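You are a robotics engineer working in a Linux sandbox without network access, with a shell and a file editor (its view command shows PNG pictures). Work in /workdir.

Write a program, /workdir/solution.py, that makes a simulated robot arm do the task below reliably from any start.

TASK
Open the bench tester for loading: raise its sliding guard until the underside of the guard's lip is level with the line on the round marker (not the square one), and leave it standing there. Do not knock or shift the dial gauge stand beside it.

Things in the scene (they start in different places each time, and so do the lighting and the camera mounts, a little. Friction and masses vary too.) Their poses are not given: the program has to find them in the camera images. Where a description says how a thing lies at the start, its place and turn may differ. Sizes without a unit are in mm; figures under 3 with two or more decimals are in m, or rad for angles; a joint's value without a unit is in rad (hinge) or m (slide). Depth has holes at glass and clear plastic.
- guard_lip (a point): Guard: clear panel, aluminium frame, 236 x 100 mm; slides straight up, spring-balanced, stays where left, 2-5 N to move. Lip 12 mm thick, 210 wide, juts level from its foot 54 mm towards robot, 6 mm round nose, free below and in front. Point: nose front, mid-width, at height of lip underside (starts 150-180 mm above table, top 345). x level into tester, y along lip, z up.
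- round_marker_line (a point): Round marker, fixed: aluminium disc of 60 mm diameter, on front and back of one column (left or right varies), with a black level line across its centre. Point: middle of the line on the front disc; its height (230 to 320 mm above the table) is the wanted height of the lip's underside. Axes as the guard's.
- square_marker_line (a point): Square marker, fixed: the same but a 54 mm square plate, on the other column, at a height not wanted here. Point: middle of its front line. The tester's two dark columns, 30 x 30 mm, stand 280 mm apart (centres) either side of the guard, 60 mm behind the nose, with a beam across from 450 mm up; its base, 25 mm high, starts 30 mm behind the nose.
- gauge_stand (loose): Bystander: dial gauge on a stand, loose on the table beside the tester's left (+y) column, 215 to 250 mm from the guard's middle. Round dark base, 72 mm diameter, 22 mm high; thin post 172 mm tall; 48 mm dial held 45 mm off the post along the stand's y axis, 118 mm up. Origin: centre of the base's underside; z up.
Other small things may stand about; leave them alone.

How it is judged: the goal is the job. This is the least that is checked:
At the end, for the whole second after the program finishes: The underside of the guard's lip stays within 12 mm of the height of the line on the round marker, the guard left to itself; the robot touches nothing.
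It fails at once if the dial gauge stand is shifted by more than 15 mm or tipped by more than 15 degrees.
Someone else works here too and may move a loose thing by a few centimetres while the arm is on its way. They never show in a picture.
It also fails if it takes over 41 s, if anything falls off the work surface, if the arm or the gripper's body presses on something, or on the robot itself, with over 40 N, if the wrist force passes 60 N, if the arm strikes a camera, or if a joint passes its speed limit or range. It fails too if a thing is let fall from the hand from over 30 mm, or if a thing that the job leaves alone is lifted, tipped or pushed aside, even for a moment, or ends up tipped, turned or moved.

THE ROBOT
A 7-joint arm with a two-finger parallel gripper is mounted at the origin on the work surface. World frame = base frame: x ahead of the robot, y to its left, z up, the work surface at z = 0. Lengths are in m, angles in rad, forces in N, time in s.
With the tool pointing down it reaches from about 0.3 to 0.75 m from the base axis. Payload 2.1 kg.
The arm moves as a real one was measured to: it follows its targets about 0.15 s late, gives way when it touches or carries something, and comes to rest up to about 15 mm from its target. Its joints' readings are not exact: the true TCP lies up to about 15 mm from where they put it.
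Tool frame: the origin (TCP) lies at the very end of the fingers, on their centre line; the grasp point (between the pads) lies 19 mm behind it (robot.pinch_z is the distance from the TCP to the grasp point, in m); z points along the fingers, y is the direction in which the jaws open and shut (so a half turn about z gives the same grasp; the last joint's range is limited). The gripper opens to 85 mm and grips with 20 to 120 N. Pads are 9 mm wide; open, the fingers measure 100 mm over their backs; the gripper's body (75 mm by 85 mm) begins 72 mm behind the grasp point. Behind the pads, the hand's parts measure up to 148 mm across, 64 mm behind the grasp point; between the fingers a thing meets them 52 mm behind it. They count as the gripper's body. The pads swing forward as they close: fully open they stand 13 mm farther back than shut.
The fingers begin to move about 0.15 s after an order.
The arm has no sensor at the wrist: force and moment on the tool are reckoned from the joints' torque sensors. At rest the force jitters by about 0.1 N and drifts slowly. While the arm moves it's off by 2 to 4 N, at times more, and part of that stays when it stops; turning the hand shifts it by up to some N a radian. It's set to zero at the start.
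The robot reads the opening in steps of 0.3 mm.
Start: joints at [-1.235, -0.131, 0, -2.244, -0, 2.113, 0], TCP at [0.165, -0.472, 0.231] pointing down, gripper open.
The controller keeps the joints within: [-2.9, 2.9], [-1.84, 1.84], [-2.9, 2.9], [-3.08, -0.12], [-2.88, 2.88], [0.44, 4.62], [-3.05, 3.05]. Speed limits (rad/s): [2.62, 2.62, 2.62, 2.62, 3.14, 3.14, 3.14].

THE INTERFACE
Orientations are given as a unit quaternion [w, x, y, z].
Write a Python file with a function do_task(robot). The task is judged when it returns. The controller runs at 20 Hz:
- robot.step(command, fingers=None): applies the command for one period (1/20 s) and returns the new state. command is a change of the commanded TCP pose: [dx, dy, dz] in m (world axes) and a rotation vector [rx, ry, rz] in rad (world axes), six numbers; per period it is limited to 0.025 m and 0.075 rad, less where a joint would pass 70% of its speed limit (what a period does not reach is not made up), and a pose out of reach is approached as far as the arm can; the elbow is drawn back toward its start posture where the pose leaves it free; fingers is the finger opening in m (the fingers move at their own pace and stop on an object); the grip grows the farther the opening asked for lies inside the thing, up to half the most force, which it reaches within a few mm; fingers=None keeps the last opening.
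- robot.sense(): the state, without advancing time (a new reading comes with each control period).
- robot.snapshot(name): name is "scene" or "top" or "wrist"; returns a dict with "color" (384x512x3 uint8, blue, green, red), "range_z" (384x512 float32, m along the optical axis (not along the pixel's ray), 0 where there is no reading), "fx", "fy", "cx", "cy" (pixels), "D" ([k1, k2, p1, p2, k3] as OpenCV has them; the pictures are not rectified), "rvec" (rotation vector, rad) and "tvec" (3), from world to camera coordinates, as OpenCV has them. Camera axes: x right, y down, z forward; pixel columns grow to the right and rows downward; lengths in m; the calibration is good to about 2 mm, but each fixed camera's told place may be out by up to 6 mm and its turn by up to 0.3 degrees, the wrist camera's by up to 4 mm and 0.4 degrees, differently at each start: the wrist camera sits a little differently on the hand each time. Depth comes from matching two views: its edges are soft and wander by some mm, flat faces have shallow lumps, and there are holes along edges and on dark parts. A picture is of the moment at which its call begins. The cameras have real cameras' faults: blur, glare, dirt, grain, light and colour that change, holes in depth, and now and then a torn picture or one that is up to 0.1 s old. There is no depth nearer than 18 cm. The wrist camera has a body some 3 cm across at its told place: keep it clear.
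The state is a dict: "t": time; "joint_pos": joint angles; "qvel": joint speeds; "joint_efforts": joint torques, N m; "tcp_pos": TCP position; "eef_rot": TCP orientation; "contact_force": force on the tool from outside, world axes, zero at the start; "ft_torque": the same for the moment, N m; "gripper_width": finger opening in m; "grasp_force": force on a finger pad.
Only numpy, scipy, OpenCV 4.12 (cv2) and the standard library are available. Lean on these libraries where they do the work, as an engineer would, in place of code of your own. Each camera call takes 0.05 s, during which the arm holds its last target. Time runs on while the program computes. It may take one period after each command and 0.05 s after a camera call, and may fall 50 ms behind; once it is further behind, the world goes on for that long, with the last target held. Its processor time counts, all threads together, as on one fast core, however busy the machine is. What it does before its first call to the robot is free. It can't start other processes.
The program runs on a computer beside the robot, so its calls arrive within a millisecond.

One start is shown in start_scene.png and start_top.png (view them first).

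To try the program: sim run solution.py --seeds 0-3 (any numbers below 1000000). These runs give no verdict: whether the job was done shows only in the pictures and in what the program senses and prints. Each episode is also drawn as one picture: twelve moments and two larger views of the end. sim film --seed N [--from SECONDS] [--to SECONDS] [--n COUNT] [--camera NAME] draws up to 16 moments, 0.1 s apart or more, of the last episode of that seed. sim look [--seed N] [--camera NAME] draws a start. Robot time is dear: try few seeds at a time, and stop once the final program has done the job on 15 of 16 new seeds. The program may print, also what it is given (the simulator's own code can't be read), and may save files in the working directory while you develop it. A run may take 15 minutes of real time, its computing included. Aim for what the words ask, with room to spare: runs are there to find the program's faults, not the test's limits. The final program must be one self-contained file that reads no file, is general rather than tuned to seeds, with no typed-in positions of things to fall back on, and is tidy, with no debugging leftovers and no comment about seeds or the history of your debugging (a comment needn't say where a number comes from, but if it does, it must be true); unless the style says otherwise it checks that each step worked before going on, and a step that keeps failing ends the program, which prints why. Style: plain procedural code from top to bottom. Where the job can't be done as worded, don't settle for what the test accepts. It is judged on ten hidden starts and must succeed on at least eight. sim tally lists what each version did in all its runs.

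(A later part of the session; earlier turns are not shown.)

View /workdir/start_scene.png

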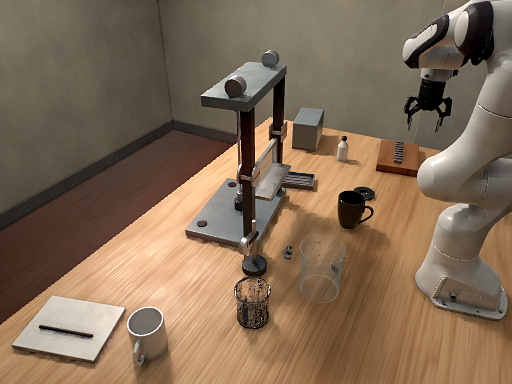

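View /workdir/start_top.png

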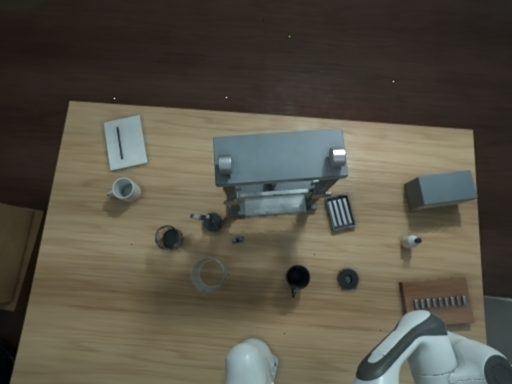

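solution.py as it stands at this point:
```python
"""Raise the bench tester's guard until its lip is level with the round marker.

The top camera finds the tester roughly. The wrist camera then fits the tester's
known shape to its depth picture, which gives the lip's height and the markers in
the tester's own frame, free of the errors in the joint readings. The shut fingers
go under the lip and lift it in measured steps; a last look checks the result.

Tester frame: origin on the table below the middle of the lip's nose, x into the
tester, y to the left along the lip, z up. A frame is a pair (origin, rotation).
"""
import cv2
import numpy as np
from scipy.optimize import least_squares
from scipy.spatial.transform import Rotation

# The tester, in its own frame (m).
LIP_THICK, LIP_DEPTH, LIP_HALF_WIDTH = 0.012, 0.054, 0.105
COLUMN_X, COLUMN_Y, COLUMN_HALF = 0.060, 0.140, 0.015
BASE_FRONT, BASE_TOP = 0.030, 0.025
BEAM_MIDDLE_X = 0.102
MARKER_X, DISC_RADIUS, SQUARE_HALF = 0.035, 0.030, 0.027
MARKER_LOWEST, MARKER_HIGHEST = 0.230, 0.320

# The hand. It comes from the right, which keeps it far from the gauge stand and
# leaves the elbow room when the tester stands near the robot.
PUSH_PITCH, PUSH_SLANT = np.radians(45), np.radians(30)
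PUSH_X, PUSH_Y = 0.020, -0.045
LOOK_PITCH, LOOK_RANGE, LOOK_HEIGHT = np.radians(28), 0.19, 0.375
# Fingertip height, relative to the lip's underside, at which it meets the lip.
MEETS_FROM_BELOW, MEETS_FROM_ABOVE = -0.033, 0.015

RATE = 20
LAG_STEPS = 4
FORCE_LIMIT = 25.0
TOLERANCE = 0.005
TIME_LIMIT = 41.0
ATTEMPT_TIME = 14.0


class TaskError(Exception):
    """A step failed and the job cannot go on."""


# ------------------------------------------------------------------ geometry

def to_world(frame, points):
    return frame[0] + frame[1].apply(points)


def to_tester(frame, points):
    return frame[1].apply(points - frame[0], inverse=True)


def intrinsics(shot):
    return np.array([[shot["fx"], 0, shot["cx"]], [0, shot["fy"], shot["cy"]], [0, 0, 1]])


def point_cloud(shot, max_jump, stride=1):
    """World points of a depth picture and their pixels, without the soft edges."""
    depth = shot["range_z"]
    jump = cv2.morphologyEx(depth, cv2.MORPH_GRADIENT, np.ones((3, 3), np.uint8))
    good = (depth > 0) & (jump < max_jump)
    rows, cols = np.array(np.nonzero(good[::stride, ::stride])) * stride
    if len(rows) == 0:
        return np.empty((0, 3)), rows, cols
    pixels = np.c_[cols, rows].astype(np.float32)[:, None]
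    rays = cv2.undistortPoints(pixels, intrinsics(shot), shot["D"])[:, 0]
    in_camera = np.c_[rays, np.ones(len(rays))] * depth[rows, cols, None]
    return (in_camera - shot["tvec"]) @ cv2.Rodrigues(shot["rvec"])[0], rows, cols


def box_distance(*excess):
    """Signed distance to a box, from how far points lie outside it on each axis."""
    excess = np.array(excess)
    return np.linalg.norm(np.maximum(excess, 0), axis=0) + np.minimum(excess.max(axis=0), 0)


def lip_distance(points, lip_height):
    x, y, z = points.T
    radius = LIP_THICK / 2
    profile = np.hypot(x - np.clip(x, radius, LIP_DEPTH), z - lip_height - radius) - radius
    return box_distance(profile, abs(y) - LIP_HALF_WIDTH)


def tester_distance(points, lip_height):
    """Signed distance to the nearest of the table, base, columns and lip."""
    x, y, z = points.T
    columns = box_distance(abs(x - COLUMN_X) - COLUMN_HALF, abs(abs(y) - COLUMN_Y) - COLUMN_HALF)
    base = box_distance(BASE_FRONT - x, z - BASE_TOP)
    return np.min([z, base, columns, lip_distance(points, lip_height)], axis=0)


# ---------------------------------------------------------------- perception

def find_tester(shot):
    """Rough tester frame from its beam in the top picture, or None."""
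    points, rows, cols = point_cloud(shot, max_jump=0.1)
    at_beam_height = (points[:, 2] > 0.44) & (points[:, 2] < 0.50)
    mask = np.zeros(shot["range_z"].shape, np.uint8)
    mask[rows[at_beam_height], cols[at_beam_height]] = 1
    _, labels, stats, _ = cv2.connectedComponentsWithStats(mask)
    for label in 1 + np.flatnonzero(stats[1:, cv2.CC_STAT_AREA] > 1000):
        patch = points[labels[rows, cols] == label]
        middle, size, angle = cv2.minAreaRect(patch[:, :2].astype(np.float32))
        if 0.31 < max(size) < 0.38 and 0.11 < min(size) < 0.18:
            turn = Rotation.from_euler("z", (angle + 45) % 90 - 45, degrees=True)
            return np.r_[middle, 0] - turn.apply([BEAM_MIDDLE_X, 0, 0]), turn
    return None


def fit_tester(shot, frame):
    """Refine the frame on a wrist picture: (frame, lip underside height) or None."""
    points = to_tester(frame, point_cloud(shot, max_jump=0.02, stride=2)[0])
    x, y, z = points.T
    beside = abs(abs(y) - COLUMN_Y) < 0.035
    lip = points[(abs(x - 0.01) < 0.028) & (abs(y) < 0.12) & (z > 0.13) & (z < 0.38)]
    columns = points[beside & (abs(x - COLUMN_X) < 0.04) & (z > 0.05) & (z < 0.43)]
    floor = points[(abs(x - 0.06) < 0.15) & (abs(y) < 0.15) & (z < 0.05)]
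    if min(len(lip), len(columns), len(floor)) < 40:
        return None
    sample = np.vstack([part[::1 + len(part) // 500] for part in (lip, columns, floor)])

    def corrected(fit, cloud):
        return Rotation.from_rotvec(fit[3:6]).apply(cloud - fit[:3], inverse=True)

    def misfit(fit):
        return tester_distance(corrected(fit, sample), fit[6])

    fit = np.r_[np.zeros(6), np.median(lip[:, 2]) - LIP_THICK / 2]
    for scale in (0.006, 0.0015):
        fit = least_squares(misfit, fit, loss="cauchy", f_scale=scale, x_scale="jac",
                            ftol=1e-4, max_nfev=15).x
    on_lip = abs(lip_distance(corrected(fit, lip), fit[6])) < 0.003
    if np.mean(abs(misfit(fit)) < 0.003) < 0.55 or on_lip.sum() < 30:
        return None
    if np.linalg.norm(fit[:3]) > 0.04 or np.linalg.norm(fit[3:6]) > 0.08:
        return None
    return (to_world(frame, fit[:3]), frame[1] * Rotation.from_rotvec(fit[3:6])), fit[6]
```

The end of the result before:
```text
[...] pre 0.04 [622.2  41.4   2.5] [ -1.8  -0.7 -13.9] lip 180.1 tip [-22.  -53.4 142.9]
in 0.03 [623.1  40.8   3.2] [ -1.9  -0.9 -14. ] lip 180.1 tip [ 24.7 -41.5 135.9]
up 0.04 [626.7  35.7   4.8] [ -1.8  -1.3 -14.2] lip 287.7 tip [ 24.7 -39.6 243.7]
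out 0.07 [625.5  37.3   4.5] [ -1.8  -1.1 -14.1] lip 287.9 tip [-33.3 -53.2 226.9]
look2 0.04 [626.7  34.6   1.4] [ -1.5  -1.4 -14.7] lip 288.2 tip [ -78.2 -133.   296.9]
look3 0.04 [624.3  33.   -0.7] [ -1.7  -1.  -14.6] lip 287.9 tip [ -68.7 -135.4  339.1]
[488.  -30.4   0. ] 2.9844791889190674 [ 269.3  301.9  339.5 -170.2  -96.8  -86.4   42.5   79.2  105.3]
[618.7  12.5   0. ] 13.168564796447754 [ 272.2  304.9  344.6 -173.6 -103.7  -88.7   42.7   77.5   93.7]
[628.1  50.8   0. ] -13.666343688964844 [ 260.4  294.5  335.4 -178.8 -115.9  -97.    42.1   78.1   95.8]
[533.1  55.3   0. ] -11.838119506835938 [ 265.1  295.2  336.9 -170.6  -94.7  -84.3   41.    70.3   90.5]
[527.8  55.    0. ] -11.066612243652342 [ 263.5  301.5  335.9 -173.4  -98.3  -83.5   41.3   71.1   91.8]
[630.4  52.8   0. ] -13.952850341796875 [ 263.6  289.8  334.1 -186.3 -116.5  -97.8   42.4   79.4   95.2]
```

```bash
cd /workdir; cat > t2.py <<'E'
from solution import *
import pickle,glob
ims=[]
for f in sorted(glob.glob('data/p_*')):
    D=pickle.load(open(f,'rb'));fr=find_tester(D['start']['top']);fr,h=fit_tester(D['look']['wrist'],fr)
    P=to_tester(fr,point_cloud(D['look']['wrist'],.02)[0])
    b=P[(abs(P[:,2]-.025)<.003)&(abs(P[:,0]-.15)<.2)&(abs(P[:,1])<.19)];print('base',np.percentile(b,[.5,99.5],axis=0))
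    for sg in(-1,1):
        m=P[(abs(P[:,1]-sg*.14)<.02)&(abs(P[:,0]-.03)<.011)&(P[:,2]>.2)];print(sg,np.median(m,0))
    c=P[(abs(P[:,1]+.14)<.01)&(abs(P[:,0]-.045)<.011)&(P[:,2]<.2)&(P[:,2]>.05)];print('col',np.median(c,0))
    P=to_tester(fr,point_cloud(D['start']['top'],.1)[0]);b=P[abs(P[:,2]-.47)<.03];b=b[(abs(b[:,1])<.2)&(b[:,0]>0)];print('beam',np.percentile(b,[1,99],axis=0))
E
python3 t2.py
```

```text
base [[ 0.0297391  -0.16972649  0.02215145]
 [ 0.25917014  0.15411615  0.0278034 ]]
-1 [ 0.03631469 -0.14331024  0.28876567]
1 [0.03564562 0.13551196 0.24879873]
col [ 0.04502742 -0.14052144  0.13553261]
beam [[ 0.04828505 -0.15301013  0.469178  ]
 [ 0.16952793  0.16242029  0.49400384]]
base [[ 0.02947539 -0.1688032   0.02214599]
 [ 0.26013182  0.15736297  0.02767459]]
-1 [ 0.03713734 -0.14267433  0.28663648]
1 [0.03633717 0.14095412 0.29748153]
col [ 0.04500026 -0.14043692  0.13454823]
beam [[ 0.04940222 -0.15198901  0.45851544]
 [ 0.17085311  0.16228829  0.49343022]]
```

```bash
cd /workdir; python3 - <<'E'
s=open('solution.py').read()
s=s.replace("BASE_FRONT, BASE_TOP = 0.030, 0.025","BASE_X, BASE_HALF_DEPTH, BASE_HALF_WIDTH, BASE_TOP = 0.145, 0.115, 0.170, 0.025")
s=s.replace("BEAM_MIDDLE_X = 0.102","BEAM_MIDDLE_X = 0.108").replace("= 0.035, 0.030, 0.027","= 0.036, 0.030, 0.027")
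s=s.replace("box_distance(BASE_FRONT - x, z - BASE_TOP)","box_distance(abs(x - BASE_X) - BASE_HALF_DEPTH, abs(y) - BASE_HALF_WIDTH, z - BASE_TOP)")
s=s.replace("(abs(x - 0.06) < 0.15) & (abs(y) < 0.15) & (z < 0.05)","(abs(x - 0.09) < 0.19) & (abs(y) < 0.19) & (z < 0.05)")
s=s.replace("PUSH_X, PUSH_Y = 0.020, -0.045","PUSH_X, PUSH_Y, CLEAR_X = 0.017, -0.045, -0.035")
s=s.replace("""# Fingertip height, relative to the lip's underside, at which it meets the lip.
MEETS_FROM_BELOW, MEETS_FROM_ABOVE = -0.033, 0.015
""","""# Fingertip heights relative to the lip's underside, for pushing up (1) and down (-1):
# in front of the nose, slid in with room to spare, and at the earliest contact.
TIP_HEIGHTS = {1: (-0.020, -0.048, -0.038), -1: (0.040, 0.036, 0.018)}
""")
s+='''

def face_on_view(shot, frame, side):
    """A column's marker plane seen square on, 1 mm per pixel, rows running upward.

    Returns each pixel's y from the column's middle, its height, its log
    brightness, and whether the depth puts it in the marker plane.
    """
    y, z = np.meshgrid(np.arange(-40, 41) / 1000,
                       np.arange(MARKER_LOWEST - 0.05, MARKER_HIGHEST + 0.05, 0.001))
    plane = to_world(frame, np.c_[np.full(y.size, MARKER_X), side * COLUMN_Y + y.ravel(), z.ravel()])
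    pixels = cv2.projectPoints(plane, shot["rvec"], shot["tvec"], intrinsics(shot), shot["D"])[0]
    pixels = pixels.reshape(*y.shape, 2).astype(np.float32)
    grey = cv2.cvtColor(shot["color"], cv2.COLOR_BGR2GRAY).astype(np.float32)
    brightness = np.log(10 + cv2.remap(grey, pixels, None, cv2.INTER_LINEAR,
                                       borderMode=cv2.BORDER_REPLICATE))
    turn = cv2.Rodrigues(shot["rvec"])[0]
    plane_depth = (plane @ turn[2] + shot["tvec"][2]).reshape(y.shape)
    camera_distance = MARKER_X - to_tester(frame, -shot["tvec"] @ turn)[0]
    depth = cv2.remap(shot["range_z"], pixels, None, cv2.INTER_NEAREST)
    return y, z, brightness, abs(depth / plane_depth - 1) * camera_distance < 0.004


def read_marker(shot, frame, side):
    """(line height, roundness) of the marker on one column, or None.

    Roundness runs from -1 (a clear square) to 1 (a clear disc).
    """
    y, z, brightness, in_plane = face_on_view(shot, frame, side)
    heights = z[:, 0]

    # The plate stands proud of its column; its line is darker than both sides.
    plate = np.convolve(in_plane[:, abs(y[0]) < 0.015].mean(axis=1), np.ones(57) / 57, "same")
    profile = gaussian_filter1d(brightness[:, abs(y[0]) < 0.018].mean(axis=1), 1.0)
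    darkness = np.minimum(np.roll(profile, 7), np.roll(profile, -7)) - profile
    darkness[abs(heights - heights[plate.argmax()]) > 0.012] = 0
    if plate.max() < 0.4 or darkness.max() < 0.06:
        return None
    line = heights[darkness > darkness.max() / 2].mean()
    if not MARKER_LOWEST - 0.008 < line < MARKER_HIGHEST + 0.008:
        return None

    # Toward the corners the two outlines part: see which one the picture's edges follow.
    smooth = cv2.GaussianBlur(brightness, (0, 0), 1.0)
    edge_z, edge_y = np.gradient(smooth)
    across, up = abs(y), abs(z - line)
    radius = np.hypot(y, z - line) + 1e-9
    on_disc = (abs(radius - DISC_RADIUS) < 0.002) & (np.minimum(across, up) > 0.017)
    on_square = (abs(np.maximum(across, up) - SQUARE_HALF) < 0.002) & (radius > DISC_RADIUS + 0.003)
    disc = abs(edge_y * y + edge_z * (z - line))[on_disc] / radius[on_disc]
    square = abs(np.where(across > up, edge_y, edge_z))[on_square]
    by_edges = (disc.mean() - square.mean()) / (disc.mean() + square.mean())
    corners = (np.maximum(across, up) < SQUARE_HALF - 0.001) & (radius > DISC_RADIUS + 0.002)
    by_depth = 1 - 2 * in_plane[corners].mean()
    print('   marker', side, round(line * 1000, 1), 'plate %.2f %.0f dark %.2f edges %.2f depth %.2f' % (plate.max(), 1000 * heights[plate.argmax()], darkness.max(), by_edges, by_depth))
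    return line, (by_edges + by_depth) / 2


def measure(robot, frame):
    """Frame and lip height on which three wrist pictures agree, and those pictures."""
    views = []
    for _ in range(8):
        shot = robot.snapshot("wrist")
        fit = fit_tester(shot, frame)
        if fit is None:
            continue
        views.append((*fit, shot))
        agreeing = [view for view in views if abs(view[1] - fit[1]) < 0.002
                    and np.linalg.norm(view[0][0] - fit[0][0]) < 0.004]
        if len(agreeing) >= 3:
            return fit[0], np.mean([view[1] for view in agreeing]), agreeing
    raise TaskError("the wrist camera gives no steady view of the tester and its lip")


def round_marker_height(views):
    """Height of the line on the rounder of the two markers, or None if in doubt."""
    markers = []
    for side in (-1, 1):
        readings = [read_marker(shot, frame, side) for frame, _, shot in views]
        readings = np.array([reading for reading in readings if reading is not None])
        if len(readings) < 2 or np.ptp(readings[:, 0]) > 0.004:
            return None
        markers.append(np.median(readings, axis=0))
    square, disc = sorted(markers, key=lambda marker: marker[1])
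    return disc[0] if disc[1] - square[1] > 0.2 else None


# -------------------------------------------------------------------- motion

def hand_rotation(heading, pitch, slant=0.0):
    """Fingers along the heading, pitched down, then swung to the left; camera below."""
    return Rotation.from_euler("ZYX", [heading, pitch - np.pi / 2, np.pi + slant])


def hand_pose(state):
    return state["tcp_pos"], Rotation.from_quat(state["eef_rot"], scalar_first=True)


def heading_of(frame):
    return frame[1].as_euler("ZYX")[0]


def move(robot, position, rotation, speed, precision=None):
    """Move the shut hand in a straight line and let it come to rest.

    The gap to the path as it was LAG_STEPS ago is fed back, which takes up the
    arm's friction and sag. A precision is a distance to get within before resting.
    """
    state = robot.sense()
    start, start_rotation = hand_pose(state)
    start_force = state["contact_force"]
    travel = np.r_[position - start, (rotation * start_rotation.inv()).as_rotvec()]
    duration = max(np.linalg.norm(travel[:3]) / speed, np.linalg.norm(travel[3:]) / 0.55, 0.4)
    steps = int(duration * RATE)

    def share(step):
        return (1 - np.cos(np.pi * np.clip(step / steps, 0, 1))) / 2

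    for step in range(1, steps + LAG_STEPS + RATE):
        now, now_rotation = hand_pose(state)
        due = travel * share(step - LAG_STEPS)
        due_rotation = Rotation.from_rotvec(due[3:]) * start_rotation
        gap = np.r_[start + due[:3] - now, (due_rotation * now_rotation.inv()).as_rotvec()]
        if step > steps + LAG_STEPS and np.linalg.norm(gap[:3]) < (precision or np.inf):
            break
        state = robot.step(travel * (share(step) - share(step - 1)) + 0.1 * gap, fingers=0.0)
        if np.linalg.norm(state["contact_force"] - start_force) > FORCE_LIMIT:
            raise TaskError("the hand met more resistance than the guard should give")
    for _ in range(RATE // 2):
        state = robot.step(np.zeros(6))
        if np.abs(state["qvel"]).max() < 0.015:
            break
    if np.linalg.norm(state["tcp_pos"] - position) > 0.025:
        raise TaskError("the arm cannot reach the pose it needs")


def go_look(robot, frame, extra_turn=0.0):
    """Go to a pose from which the wrist camera sees the lip and both markers."""
    bearing = np.arctan2(frame[0][1], frame[0][0])
    heading = max(heading_of(frame) + 0.3, bearing + 0.5) + extra_turn
    back = LOOK_RANGE * np.array([np.cos(heading), np.sin(heading), 0])
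    position = to_world(frame, [MARKER_X, 0, LOOK_HEIGHT]) - back
    move(robot, position, hand_rotation(heading, LOOK_PITCH), speed=0.18)


# ----------------------------------------------------------------------- job

def locate_tester(robot):
    for _ in range(6):
        frame = find_tester(robot.snapshot("top"))
        if frame is not None:
            return frame
    raise TaskError("the top camera does not show the tester's beam")


def survey(robot, frame):
    """Tester frame, lip height and wanted height, from one viewpoint or the next."""
    for extra_turn in (0.0, 0.15, -0.1):
        go_look(robot, frame, extra_turn)
        try:
            frame, lip, views = measure(robot, frame)
        except TaskError as error:
            print(f"Looking again: {error}.")
            continue
        wanted = round_marker_height(views)
        if wanted is not None:
            return frame, lip, wanted
        print("Looking again: the markers are not clear.")
    raise TaskError("could not make out the lip and the round marker")


def push_guard(robot, frame, lip, wanted):
    """Push the lip toward the wanted height in measured steps, then let go of it."""
    direction = 1 if wanted > lip else -1
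    in_front, slid_in, contact = TIP_HEIGHTS[direction]
    rotation = hand_rotation(heading_of(frame), PUSH_PITCH, PUSH_SLANT)

    move(robot, to_world(frame, [CLEAR_X, PUSH_Y, lip + in_front]), rotation, 0.15, 0.005)
    frame, lip, _ = measure(robot, frame)
    try:
        move(robot, to_world(frame, [PUSH_X, PUSH_Y, lip + slid_in]), rotation, 0.05, 0.003)
        # The first stroke stops short; the later ones close the gap that is measured.
        tip_height = wanted + contact - direction * 0.006
        for _ in range(4):
            move(robot, to_world(frame, [PUSH_X, PUSH_Y, tip_height]), rotation, 0.05, 0.003)
            frame, lip, _ = measure(robot, frame)
            print(f"Lip at {1000 * lip:.1f} mm.")
            if direction * (wanted - lip) < 0.002:
                break
            tip_height = to_tester(frame, robot.sense()["tcp_pos"])[2] + wanted - lip
            if direction * (tip_height - wanted) > 0.0:
                raise TaskError("the lip does not follow the fingers")
    finally:
        tip_height = to_tester(frame, robot.sense()["tcp_pos"])[2]
        move(robot, to_world(frame, [CLEAR_X, PUSH_Y, tip_height - direction * 0.02]), rotation, 0.06)


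def open_guard(robot):
    frame, lip, wanted = survey(robot, locate_tester(robot))
    print(f"Lip at {1000 * lip:.1f} mm, round marker's line at {1000 * wanted:.1f} mm.")
    while abs(wanted - lip) > TOLERANCE:
        if robot.sense()["t"] > TIME_LIMIT - ATTEMPT_TIME:
            raise TaskError(f"no time for another try, the lip is {1000 * (lip - wanted):+.0f} mm off")
        try:
            push_guard(robot, frame, lip, wanted)
        except TaskError as error:
            print(f"Push broken off: {error}.")
        go_look(robot, frame)
        frame, lip, _ = measure(robot, frame)
    print(f"Done: the guard stands free, its lip {1000 * (lip - wanted):+.1f} mm from the line.")


def do_task(robot):
    try:
        open_guard(robot)
    except TaskError as error:
        print(f"Stopped: {error}.")
'''
s=s.replace("from scipy.optimize","from scipy.ndimage import gaussian_filter1d\nfrom scipy.optimize")
open('solution.py','w').write(s)
E
cat > mkdev.sh <<'E'
cat solution.py > dev.py; cat >> dev.py <<'X'

import pickle
_do,_measure,_move=do_task,measure,move
REC={'m':[],'log':[]}
def measure(robot,frame):
    t=robot.sense()['t'];r=_measure(robot,frame);s=robot.sense()
    print('  t %.1f-%.1f lip %.1f tip'%(t,s['t'],r[1]*1e3),np.round(to_tester(r[0],s['tcp_pos'])*1e3,1),'F',np.round(s['contact_force'],1),'q',np.round(s['joint_pos'],2))
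    REC['m'].append(r);return r
class W:
    def __init__(s,r): s.r=r;s.sense=r.sense;s.snapshot=r.snapshot
    def step(s,c,fingers=None):
        st=s.r.step(c,fingers);REC['log'].append(np.r_[st['t'],st['tcp_pos'],st['contact_force'],st['joint_pos'],st['eef_rot']]);return st
def do_task(robot):
    _do(W(robot))
    if REC['m']:
        f=REC['m'][0][0];print('  tester',np.round(f[0],3),round(np.degrees(heading_of(f)),1),'id %d'%(f[0][0]*1e5))
        pickle.dump(REC,open('data/r_%d.pkl'%(f[0][0]*1e5),'wb'))
X
E
sh mkdev.sh; sim run dev.py --seeds 0-3
```

```text
seed 0: ran (18.1 s)
  peaks (forces smoothed over 0.04 s; joint_speed as a share of its limit): {'wrist_N': 7.05, 'joint_speed': 0.33}
  printed:
      t 4.0-4.1 lip 180.7 tip [ -85.7 -133.4  370.2] F [-5.5 -4.  -5.2] q [ 0.   -0.62 -0.4  -2.65  1.11  2.45 -1.76]
       marker -1 285.5 plate 0.97 286 dark 0.60 edges 0.29 depth 0.98
       marker -1 285.5 plate 0.97 286 dark 0.61 edges 0.30 depth 0.90
       marker -1 285.5 plate 0.97 286 dark 0.59 edges 0.28 depth 0.98
       marker 1 314.5 plate 0.85 313 dark 0.39 edges -0.64 depth 0.05
       marker 1 315.0 plate 0.84 313 dark 0.40 edges -0.64 depth 0.06
       marker 1 314.5 plate 0.87 313 dark 0.42 edges -0.66 depth 0.12
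    Lip at 180.7 mm, round marker's line at 285.5 mm.
      t 7.0-7.2 lip 180.4 tip [-27.9 -54.6 158.6] F [-3.5 -0.2 -3.6] q [ 0.07 -0.01 -0.13 -2.5   2.03  2.73 -1.91]
      t 12.0-12.2 lip 265.3 tip [ 12.9 -40.8 239.9] F [-3.6 -1.8 -7.8] q [ 0.01 -0.08 -0.04 -2.39  1.65  2.78 -1.49]
    Lip at 265.3 mm.
      t 13.8-13.9 lip 287.7 tip [ 13.1 -41.3 262.3] F [-6.2  4.5 -5.8] q [ 0.   -0.12 -0.04 -2.4   1.55  2.78 -1.38]
    Lip at 287.7 mm.
      t 16.6-16.8 lip 287.7 tip [-106.9 -132.7  372.5] F [-4.  -3.  -3.7] q [-0.17 -0.67 -0.26 -2.7   1.15  2.38 -1.77]
    Done: the guard stands free, its lip +2.2 mm from the line.
      tester [0.628 0.031 0.002] -14.7 id 62819
seed 1: ran (17.95 s, 0.05 s of it while the program computed)
  peaks (forces smoothed over 0.04 s; joint_speed as a share of its limit): {'wrist_N': 5.4, 'joint_speed': 0.44}
  printed:
      t 3.9-4.0 lip 166.8 tip [-146.5  -42.9  371.5] F [-4.   4.9 -0.4] q [-0.02 -0.71 -0.41 -2.71  1.06  2.49 -1.71]
       marker -1 232.5 plate 0.95 233 dark 0.61 edges -0.14 depth 0.12
       marker -1 233.5 plate 0.94 233 dark 0.62 edges -0.14 depth 0.31
       marker -1 233.5 plate 0.94 233 dark 0.63 edges -0.13 depth 0.33
       marker 1 305.5 plate 0.89 306 dark 0.41 edges -0.33 depth 0.62
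       marker 1 305.0 plate 0.88 306 dark 0.43 edges -0.50 depth 0.12
       marker 1 305.0 plate 0.89 306 dark 0.43 edges -0.47 depth 0.21
    Lip at 166.8 mm, round marker's line at 233.5 mm.
      t 7.4-7.5 lip 167.0 tip [-32.7 -46.  153.1] F [-0.2  3.1  2.3] q [-0.26  0.22 -0.15 -2.23  1.32  2.18 -1.81]
      t 11.3-11.5 lip 216.8 tip [ 16.5 -42.1 189.4] F [ 0.1  0.6 -1.1] q [-0.45  0.24  0.12 -2.12  1.22  2.26 -1.65]
    Lip at 216.8 mm.
      t 13.1-13.2 lip 233.3 tip [ 14.2 -41.9 208.2] F [-3.   3.6  0.4] q [-0.47  0.2   0.13 -2.12  1.19  2.24 -1.61]
    Lip at 233.3 mm.
      t 16.5-16.6 lip 233.1 tip [-151.6  -42.3  376.1] F [-4.8  3.8  2. ] q [-0.46 -0.65 -0.08 -2.69  1.27  2.25 -1.82]
    Done: the guard stands free, its lip -0.4 mm from the line.
      tester [ 0.625 -0.015  0.003] 12.2 id 62538
seed 2: ran (18.6 s)
  peaks (forces smoothed over 0.04 s; joint_speed as a share of its limit): {'wrist_N': 7.01, 'joint_speed': 0.46}
  printed:
      t 4.2-4.3 lip 164.5 tip [ -94.  -132.2  371.5] F [-2.   0.5  1.8] q [-0.23 -0.96 -0.39 -2.86  0.88  2.28 -1.64]
       marker -1 289.5 plate 0.94 290 dark 0.54 edges -0.74 depth -0.48
       marker -1 289.5 plate 0.94 290 dark 0.53 edges -0.72 depth -0.57
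       marker -1 289.5 plate 0.94 290 dark 0.53 edges -0.75 depth -0.55
       marker 1 246.5 plate 0.85 249 dark 0.29 edges 0.43 depth 0.31
       marker 1 246.5 plate 0.83 249 dark 0.30 edges 0.46 depth 0.45
       marker 1 246.5 plate 0.86 250 dark 0.29 edges 0.45 depth 0.57
    Lip at 164.5 mm, round marker's line at 246.5 mm.
      t 7.3-7.5 lip 164.4 tip [-29.9 -52.6 145.4] F [-0.9  0.3 -0. ] q [-0.02 -0.23 -0.09 -2.79  2.04  2.66 -2.02]
      t 11.9-12.1 lip 228.7 tip [ 13.1 -42.6 202.6] F [-0.  -1.  -2.8] q [-0.1  -0.27  0.02 -2.68  1.8   2.7  -1.71]
    Lip at 228.7 mm.
      t 13.7-13.8 lip 245.6 tip [ 13.  -42.8 219.7] F [-7.1  2.2 -3.5] q [-0.1  -0.31  0.02 -2.68  1.71  2.71 -1.61]
    Lip at 245.6 mm.
      t 17.1-17.3 lip 245.1 tip [-106.7 -132.2  370.6] F [-2.6  0.5  0.2] q [-0.39 -0.99 -0.28 -2.89  0.95  2.19 -1.65]
    Done: the guard stands free, its lip -1.4 mm from the line.
      tester [0.529 0.039 0.002] -12.4 id 52853
seed 3: ran (20.2 s)
  peaks (forces smoothed over 0.04 s; joint_speed as a share of its limit): {'wrist_N': 6.33, 'joint_speed': 0.56}
  printed:
      t 4.2-4.6 lip 164.6 tip [-131.8  -65.   376.6] F [-3.1 -1.6 -2.2] q [-0.47 -1.16 -0.42 -2.96  0.76  2.18 -1.54]
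       marker -1 240.5 plate 0.97 241 dark 0.71 edges -0.59 depth -0.14
       marker -1 240.5 plate 0.98 241 dark 0.72 edges -0.62 depth -0.05
       marker -1 240.5 plate 0.97 241 dark 0.71 edges -0.64 depth -0.10
       marker 1 274.0 plate 0.92 274 dark 0.61 edges 0.18 depth 1.00
       marker 1 273.5 plate 0.92 274 dark 0.62 edges 0.29 depth 1.00
       marker 1 273.5 plate 0.92 274 dark 0.62 edges 0.25 depth 0.95
    Lip at 164.6 mm, round marker's line at 273.5 mm.
      t 7.5-7.7 lip 164.4 tip [-31.4 -54.6 148. ] F [-1.2 -1.8 -1.9] q [-0.23 -0.16 -0.36 -2.72  1.34  2.3  -1.92]
      t 13.5-13.7 lip 249.6 tip [ 14.  -43.  227.1] F [-2.2 -2.  -6.4] q [-0.38 -0.27 -0.1  -2.62  1.24  2.29 -1.64]
    Lip at 249.6 mm.
      t 15.8-15.9 lip 275.4 tip [ 13.8 -42.2 253.4] F [-7.7 -2.4 -4.8] q [-0.35 -0.32 -0.15 -2.61  1.18  2.26 -1.57]
    Lip at 275.4 mm.
      t 18.8-18.9 lip 275.4 tip [-151.1  -59.3  371.8] F [-0.8 -0.5 -1. ] q [-0.69 -1.26 -0.3  -3.02  0.85  2.06 -1.56]
    Done: the guard stands free, its lip +1.9 mm from the line.
      tester [ 0.483 -0.049  0.002] 1.4 id 48329
seed 0 drawn, picture: /workdir/pics/film_10_0.png
seed 1 drawn, picture: /workdir/pics/film_10_1.png
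seed 2 drawn, picture: /workdir/pics/film_10_2.png
seed 3 drawn, picture: /workdir/pics/film_10_3.png
4 run
```

```bash
cd /workdir; cat > v4.py <<'E'
from solution import *
import pickle,glob,sys
rows=[];raw=[]
for f in sorted(glob.glob('data/r_*')):
    D=pickle.load(open(f,'rb'));fr,lip,views=D['m'][0];row=[]
    fr,_,shot=views[0]
    for side in(1,-1):
        y,z,b,ip=face_on_view(shot,fr,side)[:4]
        row+=[cv2.cvtColor(np.clip((b-2.8)*90,0,255).astype(np.uint8),8)[::-1],cv2.cvtColor(ip.astype(np.uint8)*255,8)[::-1]]
    im=cv2.resize(np.hstack(row),None,fx=2,fy=2,interpolation=cv2.INTER_NEAREST)
    c=shot['color'][::-1,::-1].copy();cv2.putText(c,f[7:12],(5,370),0,.7,(0,0,255),2)
    rows.append(np.hstack([im[:380],c[:380]]))
cv2.imwrite('a.png',np.vstack(rows))
E
python3 v4.py
```

View /workdir/a.png

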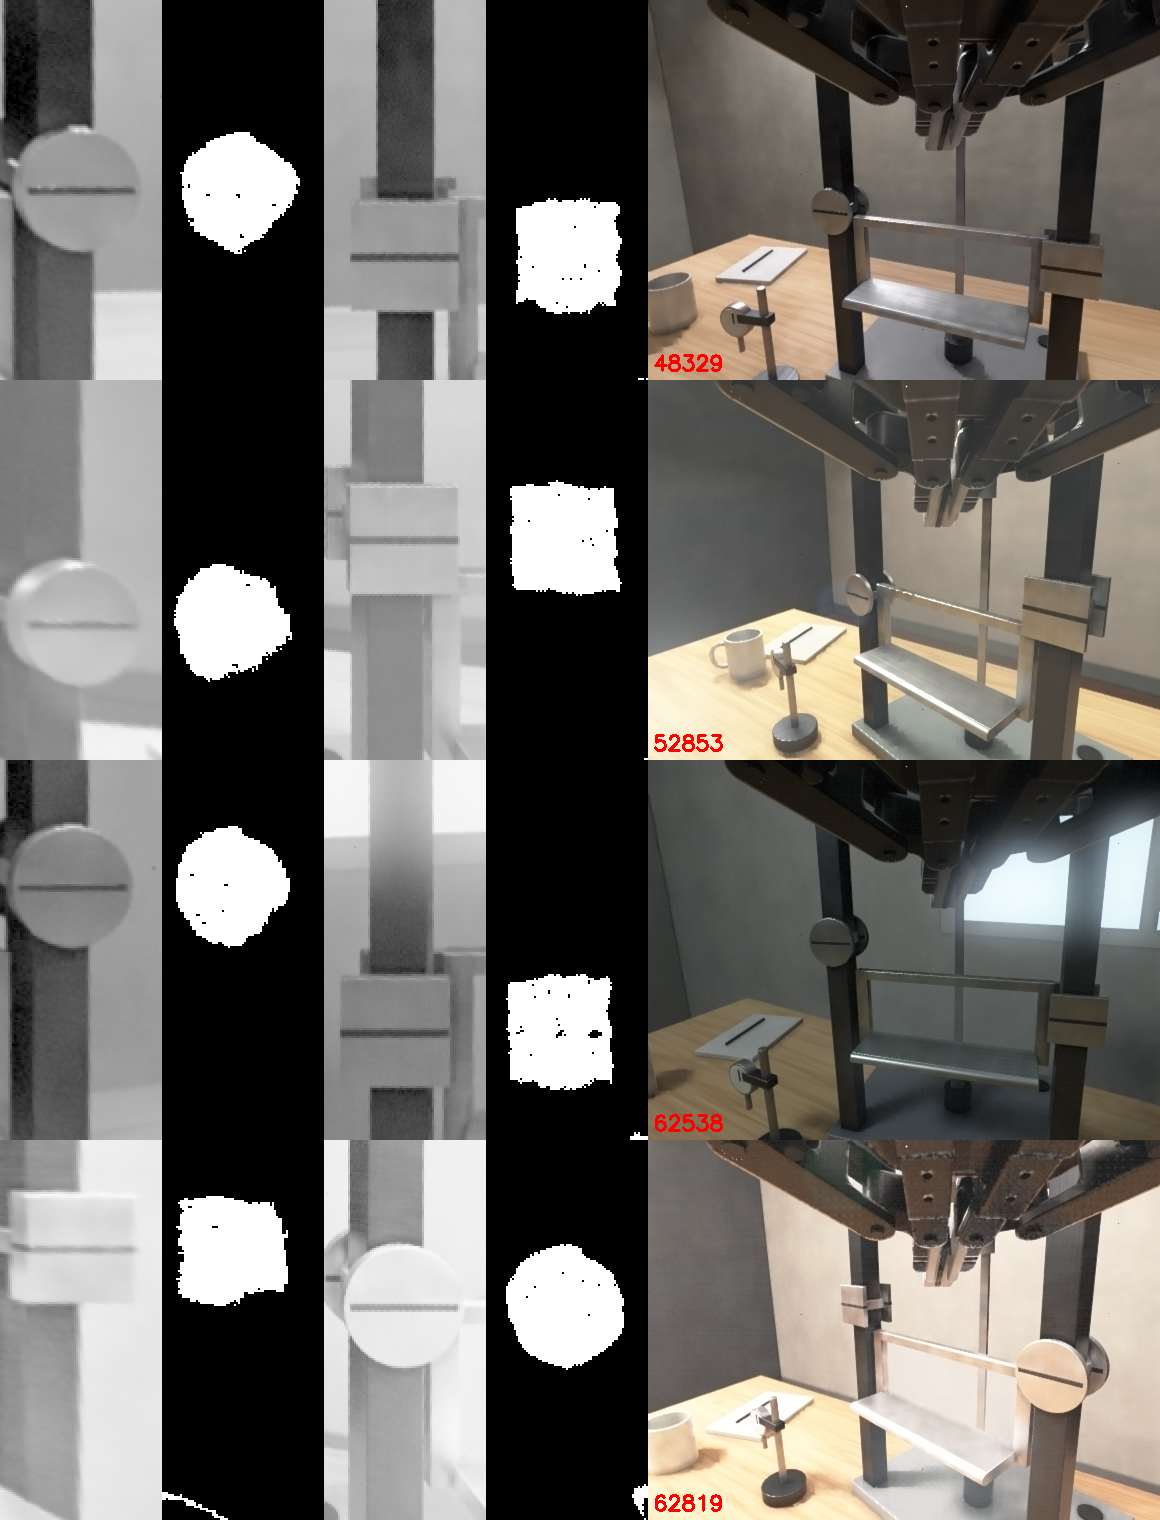

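```bash
cd /workdir; python3 - <<'E'
s=open('solution.py').read()
a=s.index("def read_marker");b=s.index("def measure")
s=s[:a]+'''def roundness_by_depth(y, z, in_plane):
    """1 for a disc, -1 for a square, from the plate's fourth moment about its centroid."""
    near = in_plane & (abs(z) < DISC_RADIUS + 0.005)
    spots = y[near] + 1j * z[near]
    spots -= spots.mean()
    squareness = -np.sum(spots ** 4).real / np.sum(abs(spots) ** 4)
    return np.clip(1 - 2 * squareness / (3 / 7), -1, 1)   # 3/7 is a true square's value


def roundness_by_edges(y, z, brightness):
    """Above 0 if the picture's edges follow a disc's outline better than a square's."""
    slope_z, slope_y = np.gradient(cv2.GaussianBlur(brightness, (0, 0), 1.0))
    edges = slope_y + 1j * slope_z
    edges /= np.sqrt(abs(edges) + 0.01)

    def support(outline, normals):
        turned = edges[outline] * np.conj(normals[outline])
        return np.mean(np.maximum(abs(turned.real) - 2 * abs(turned.imag), 0))

    disc = square = 1e-6
    for shift in np.arange(-0.008, 0.009, 0.002):
        spots = y - shift + 1j * z
        across, up, radius = abs(spots.real), abs(spots.imag), abs(spots) + 1e-9
        # Level with the line the two outlines run alike, so that stretch is left out.
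        telling = up > 0.012
        on_disc = telling & (abs(radius - DISC_RADIUS) < 0.0015)
        on_square = telling & (abs(np.maximum(across, up) - SQUARE_HALF) < 0.0015)
        disc = max(disc, support(on_disc, spots / radius))
        square = max(square, support(on_square, np.where(across > up, 1, 1j)))
    return np.clip(np.log2(disc / square), -1, 1)


def read_marker(shot, frame, side):
    """(line height, roundness from -1 to 1) of the marker on one column, or None."""
    y, z, brightness, in_plane = face_on_view(shot, frame, side)
    heights, middle = z[:, 0], abs(y[0]) < 0.016

    # The plate stands proud of its column; its line is darker than both sides.
    plate = uniform_filter1d(in_plane[:, middle].mean(axis=1), 57, mode="constant")
    profile = gaussian_filter1d(brightness[:, middle].mean(axis=1), 1.0)
    darkness = np.minimum(np.roll(profile, 7), np.roll(profile, -7)) - profile
    darkness[abs(heights - heights[plate.argmax()]) > 0.012] = 0
    if plate.max() < 0.4 or darkness.max() < 0.06:
        return None
    line = heights[darkness > darkness.max() / 2].mean()
    if not MARKER_LOWEST - 0.008 < line < MARKER_HIGHEST + 0.008:
        return None
    by_depth = roundness_by_depth(y, z - line, in_plane)
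    by_edges = roundness_by_edges(y, z - line, brightness)
    print('   marker', side, round(line * 1000, 1), 'plate %.2f %.0f dark %.2f edges %.2f depth %.2f' % (plate.max(), 1000 * heights[plate.argmax()], darkness.max(), by_edges, by_depth))
    return line, (by_depth + by_edges) / 2


'''+s[b:]
s=s.replace("import gaussian_filter1d","import gaussian_filter1d, uniform_filter1d")
s=s.replace("""                    and np.linalg.norm(view[0][0] - fit[0][0]) < 0.004]""","""                    and abs(to_tester(fit[0], view[0][0])[0]) < 0.003]""")
s=s.replace("disc[1] - square[1] > 0.2","disc[1] - square[1] > 0.6")
open('solution.py','w').write(s)
E
cat > t3.py <<'E'
from solution import *
import pickle,glob,time
for f in sorted(glob.glob('data/r_*')):
    D=pickle.load(open(f,'rb'));t=time.time();print(f);print(round_marker_height(D['m'][0][2]),time.time()-t)
E
python3 t3.py
```

View /workdir/pics/film_10_3.png

```text
data/r_48329.pkl
   marker -1 240.5 plate 0.96 241 dark 0.71 edges -1.00 depth -0.38
   marker -1 240.5 plate 0.97 241 dark 0.72 edges -0.95 depth -0.37
   marker -1 240.5 plate 0.96 241 dark 0.71 edges -0.88 depth -0.28
   marker 1 274.0 plate 0.90 274 dark 0.62 edges 1.00 depth 1.00
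   marker 1 273.5 plate 0.91 274 dark 0.62 edges 1.00 depth 1.00
   marker 1 273.5 plate 0.91 274 dark 0.63 edges 1.00 depth 1.00
0.2735000000000001 0.1057746410369873
data/r_52853.pkl
   marker -1 289.5 plate 0.94 290 dark 0.54 edges -1.00 depth -0.83
   marker -1 289.5 plate 0.94 290 dark 0.53 edges -1.00 depth -0.86
   marker -1 289.5 plate 0.94 290 dark 0.53 edges -1.00 depth -0.87
   marker 1 246.5 plate 0.84 249 dark 0.30 edges 1.00 depth 1.00
   marker 1 246.5 plate 0.82 249 dark 0.30 edges 1.00 depth 1.00
   marker 1 246.5 plate 0.86 250 dark 0.30 edges 1.00 depth 0.96
0.24650000000000005 0.10069584846496582
data/r_62538.pkl
   marker -1 232.5 plate 0.95 233 dark 0.61 edges -1.00 depth -0.52
   marker -1 233.5 plate 0.93 233 dark 0.62 edges -1.00 depth -0.38
   marker -1 233.5 plate 0.94 233 dark 0.63 edges -1.00 depth -0.46
   marker 1 305.5 plate 0.88 306 dark 0.41 edges 1.00 depth 1.00
   marker 1 305.5 plate 0.87 306 dark 0.43 edges 1.00 depth 1.00
   marker 1 305.0 plate 0.88 306 dark 0.43 edges 1.00 depth 1.00
0.3055000000000001 0.07333016395568848
data/r_62819.pkl
   marker -1 285.5 plate 0.96 286 dark 0.61 edges 1.00 depth 1.00
   marker -1 285.5 plate 0.96 286 dark 0.61 edges 1.00 depth 1.00
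   marker -1 285.5 plate 0.96 286 dark 0.59 edges 1.00 depth 1.00
   marker 1 314.5 plate 0.85 313 dark 0.39 edges -1.00 depth -0.30
   marker 1 315.0 plate 0.84 313 dark 0.40 edges -1.00 depth -0.04
   marker 1 314.5 plate 0.87 313 dark 0.43 edges -1.00 depth -0.00
0.2855000000000001 0.09821128845214844
```

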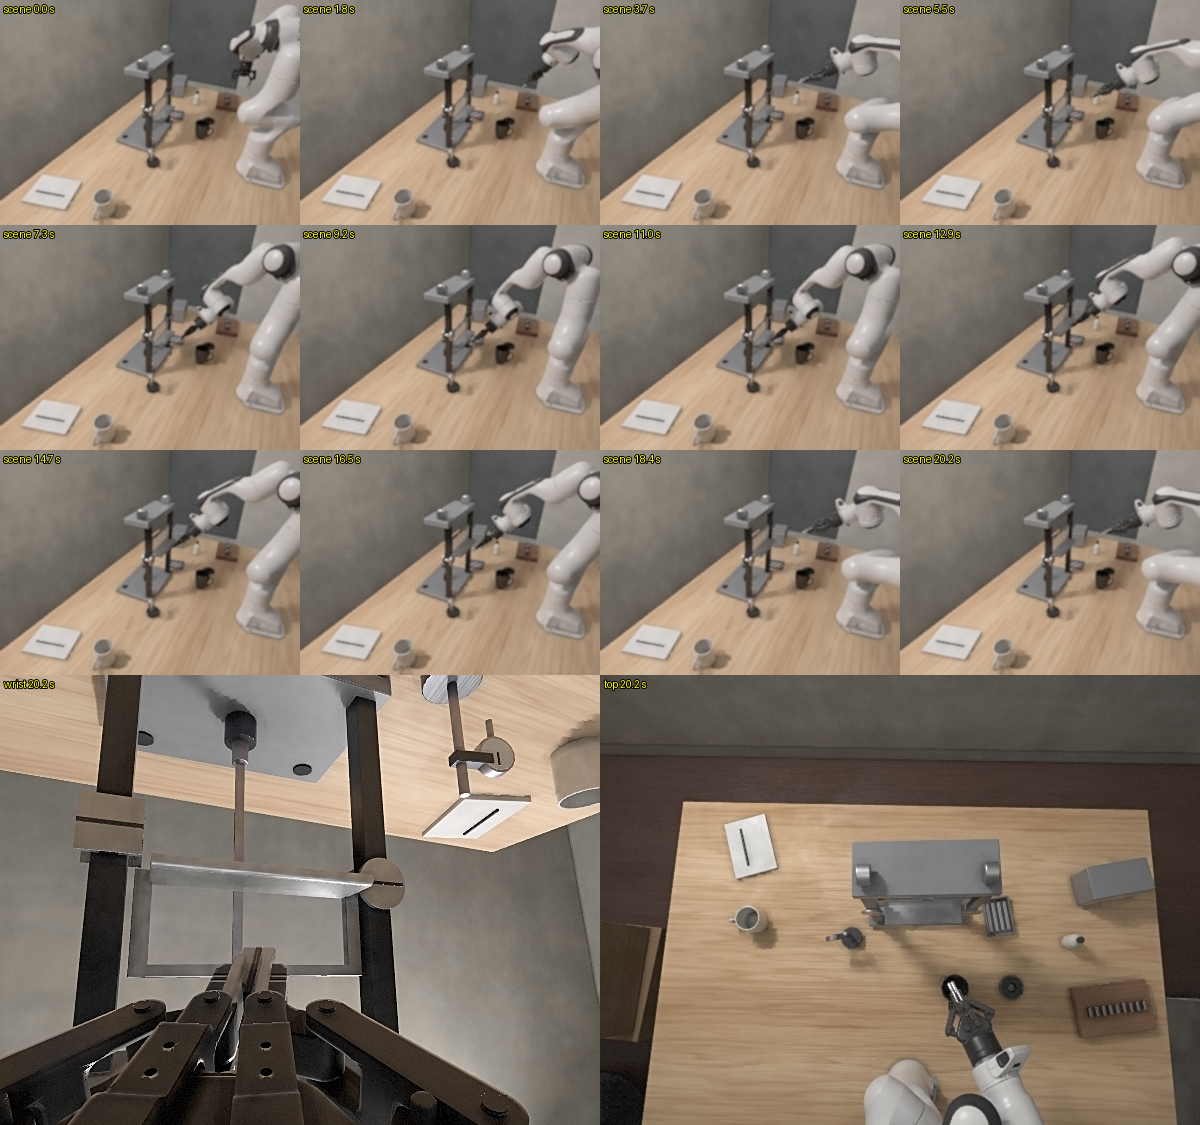

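```bash
cd /workdir; python3 - <<'E'
s=open('solution.py').read()
def rep(a,b):
    global s
    assert a in s,a
    s=s.replace(a,b)
rep("= 0.017, -0.045, -0.035","= 0.019, -0.045, -0.035")
rep("(-0.020, -0.048, -0.038)","(-0.020, -0.050, -0.040)")
rep("np.radians(28), 0.19,","np.radians(28), 0.18,")
rep("bearing + 0.5)","bearing + 0.55)")
rep("FORCE_LIMIT = 25.0","FORCE_LIMIT = 28.0");rep("ATTEMPT_TIME = 14.0","ATTEMPT_TIME = 16.0")
rep('''    start_force = state["contact_force"]
''','''    force_limit = max(FORCE_LIMIT, np.linalg.norm(state["contact_force"]) + 5)
''')
rep('''state["contact_force"] - start_force) > FORCE_LIMIT''','''state["contact_force"]) > force_limit''')
a=s.index("def measure");b=s.index("def round_marker_height")
s=s[:a]+'''def measure(robot, frame):
    """Frame and lip height on which three wrist pictures agree, and those three views."""
    views = []
    for _ in range(10):
        shot = robot.snapshot("wrist")
        fit = fit_tester(shot, frame)
        if fit is None:
            continue
        frame, lip = fit
        views.append((frame, lip, shot))
        agreeing = [view for view in views if abs(view[1] - lip) < 0.002
                    and abs(to_tester(frame, view[0][0])[0]) < 0.003]
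        if len(agreeing) >= 3:
            return frame, np.mean([view[1] for view in agreeing]), agreeing
    raise TaskError("the wrist camera gives no steady view of the tester and its lip")


'''+s[b:]
a=s.index("        # The first stroke");b=s.index("    finally:")
s=s[:a]+'''        # The first stroke stops short; the later ones close the gap that is measured.
        target = to_world(frame, [PUSH_X, PUSH_Y, wanted + contact - direction * 0.005])
        for _ in range(4):
            move(robot, target, rotation, 0.05, 0.004)
            frame, lip, _ = measure(robot, frame)
            if direction * (wanted - lip) < 0.0025:
                break
            tip = robot.sense()["tcp_pos"]
            if direction * (to_tester(frame, tip)[2] - lip) > 0:
                raise TaskError("the fingers have slipped past the lip")
            target = tip + [0, 0, wanted - lip]
'''+s[b:]
open('solution.py','w').write(s)
E
sh mkdev.sh; cp dev.py dev_over.py; cat >> dev_over.py <<'E'
_push=push_guard;N=[0]
def push_guard(robot,frame,lip,wanted):
    N[0]+=1;_push(robot,frame,lip,wanted+(.015 if N[0]==1 else 0))
E
rm data/r_*; sim run dev_over.py --seeds 1
for i in $(seq 100 135); do sim look --seed $i --camera top; done | tail -2
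```

```text
seed 1: ran (27.5 s)
  peaks (forces smoothed over 0.04 s; joint_speed as a share of its limit): {'wrist_N': 5.08, 'joint_speed': 0.48}
  printed:
      t 4.0-4.1 lip 166.7 tip [-133.8  -45.4  370.7] F [-4.   4.8 -0.7] q [-0.04 -0.62 -0.41 -2.64  1.09  2.43 -1.76]
       marker -1 232.5 plate 0.93 233 dark 0.64 edges -1.00 depth -0.48
       marker -1 233.5 plate 0.96 233 dark 0.64 edges -1.00 depth -0.48
       marker -1 233.0 plate 0.95 233 dark 0.65 edges -1.00 depth -0.58
       marker 1 305.0 plate 0.90 307 dark 0.42 edges 1.00 depth 1.00
       marker 1 305.0 plate 0.93 307 dark 0.42 edges 1.00 depth 1.00
       marker 1 305.0 plate 0.92 306 dark 0.44 edges 1.00 depth 1.00
    Lip at 166.7 mm, round marker's line at 305.0 mm.
      t 7.3-7.5 lip 166.9 tip [-33.1 -50.4 153.1] F [-0.   3.3  2. ] q [-0.29  0.23 -0.13 -2.22  1.31  2.17 -1.81]
      t 12.8-12.9 lip 300.7 tip [ 15.8 -37.5 273.8] F [-3.1  2.8 -0.5] q [-0.47  0.1   0.13 -2.09  1.12  2.17 -1.47]
      t 13.6-13.8 lip 324.1 tip [ 16.4 -37.5 297.1] F [-1.8  3.3 -1.1] q [-0.47  0.07  0.13 -2.08  1.1   2.15 -1.43]
      t 16.6-16.8 lip 324.0 tip [-145.6  -47.4  372.5] F [-4.5  3.7  2.6] q [-0.41 -0.64 -0.1  -2.69  1.28  2.3  -1.83]
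      t 18.6-18.7 lip 324.2 tip [-37.8 -41.6 366.7] F [-0.7  1.9  2.2] q [-0.33 -0.1  -0.11 -2.11  1.    1.99 -1.32]
      t 21.7-21.9 lip 312.5 tip [ 28.  -48.  329.4] F [-0.5  2.1  6.7] q [-0.34  0.07 -0.02 -2.01  1.07  2.1  -1.36]
      t 22.9-23.2 lip 306.8 tip [ 28.3 -48.3 323.5] F [1.1 3.1 7.1] q [-0.36  0.07  0.   -2.02  1.07  2.12 -1.38]
      t 26.1-26.2 lip 305.7 tip [-145.9  -46.6  373.6] F [-2.8  4.6  1.2] q [-0.35 -0.65 -0.15 -2.69  1.25  2.34 -1.82]
    Done: the guard stands free, its lip +0.7 mm from the line.
      tester [ 0.626 -0.021  0.002] 12.2 id 62599
seed 1 drawn, picture: /workdir/pics/film_11_1.png
1 run
picture: /workdir/pics/look_35.png
picture: /workdir/pics/look_36.png
```

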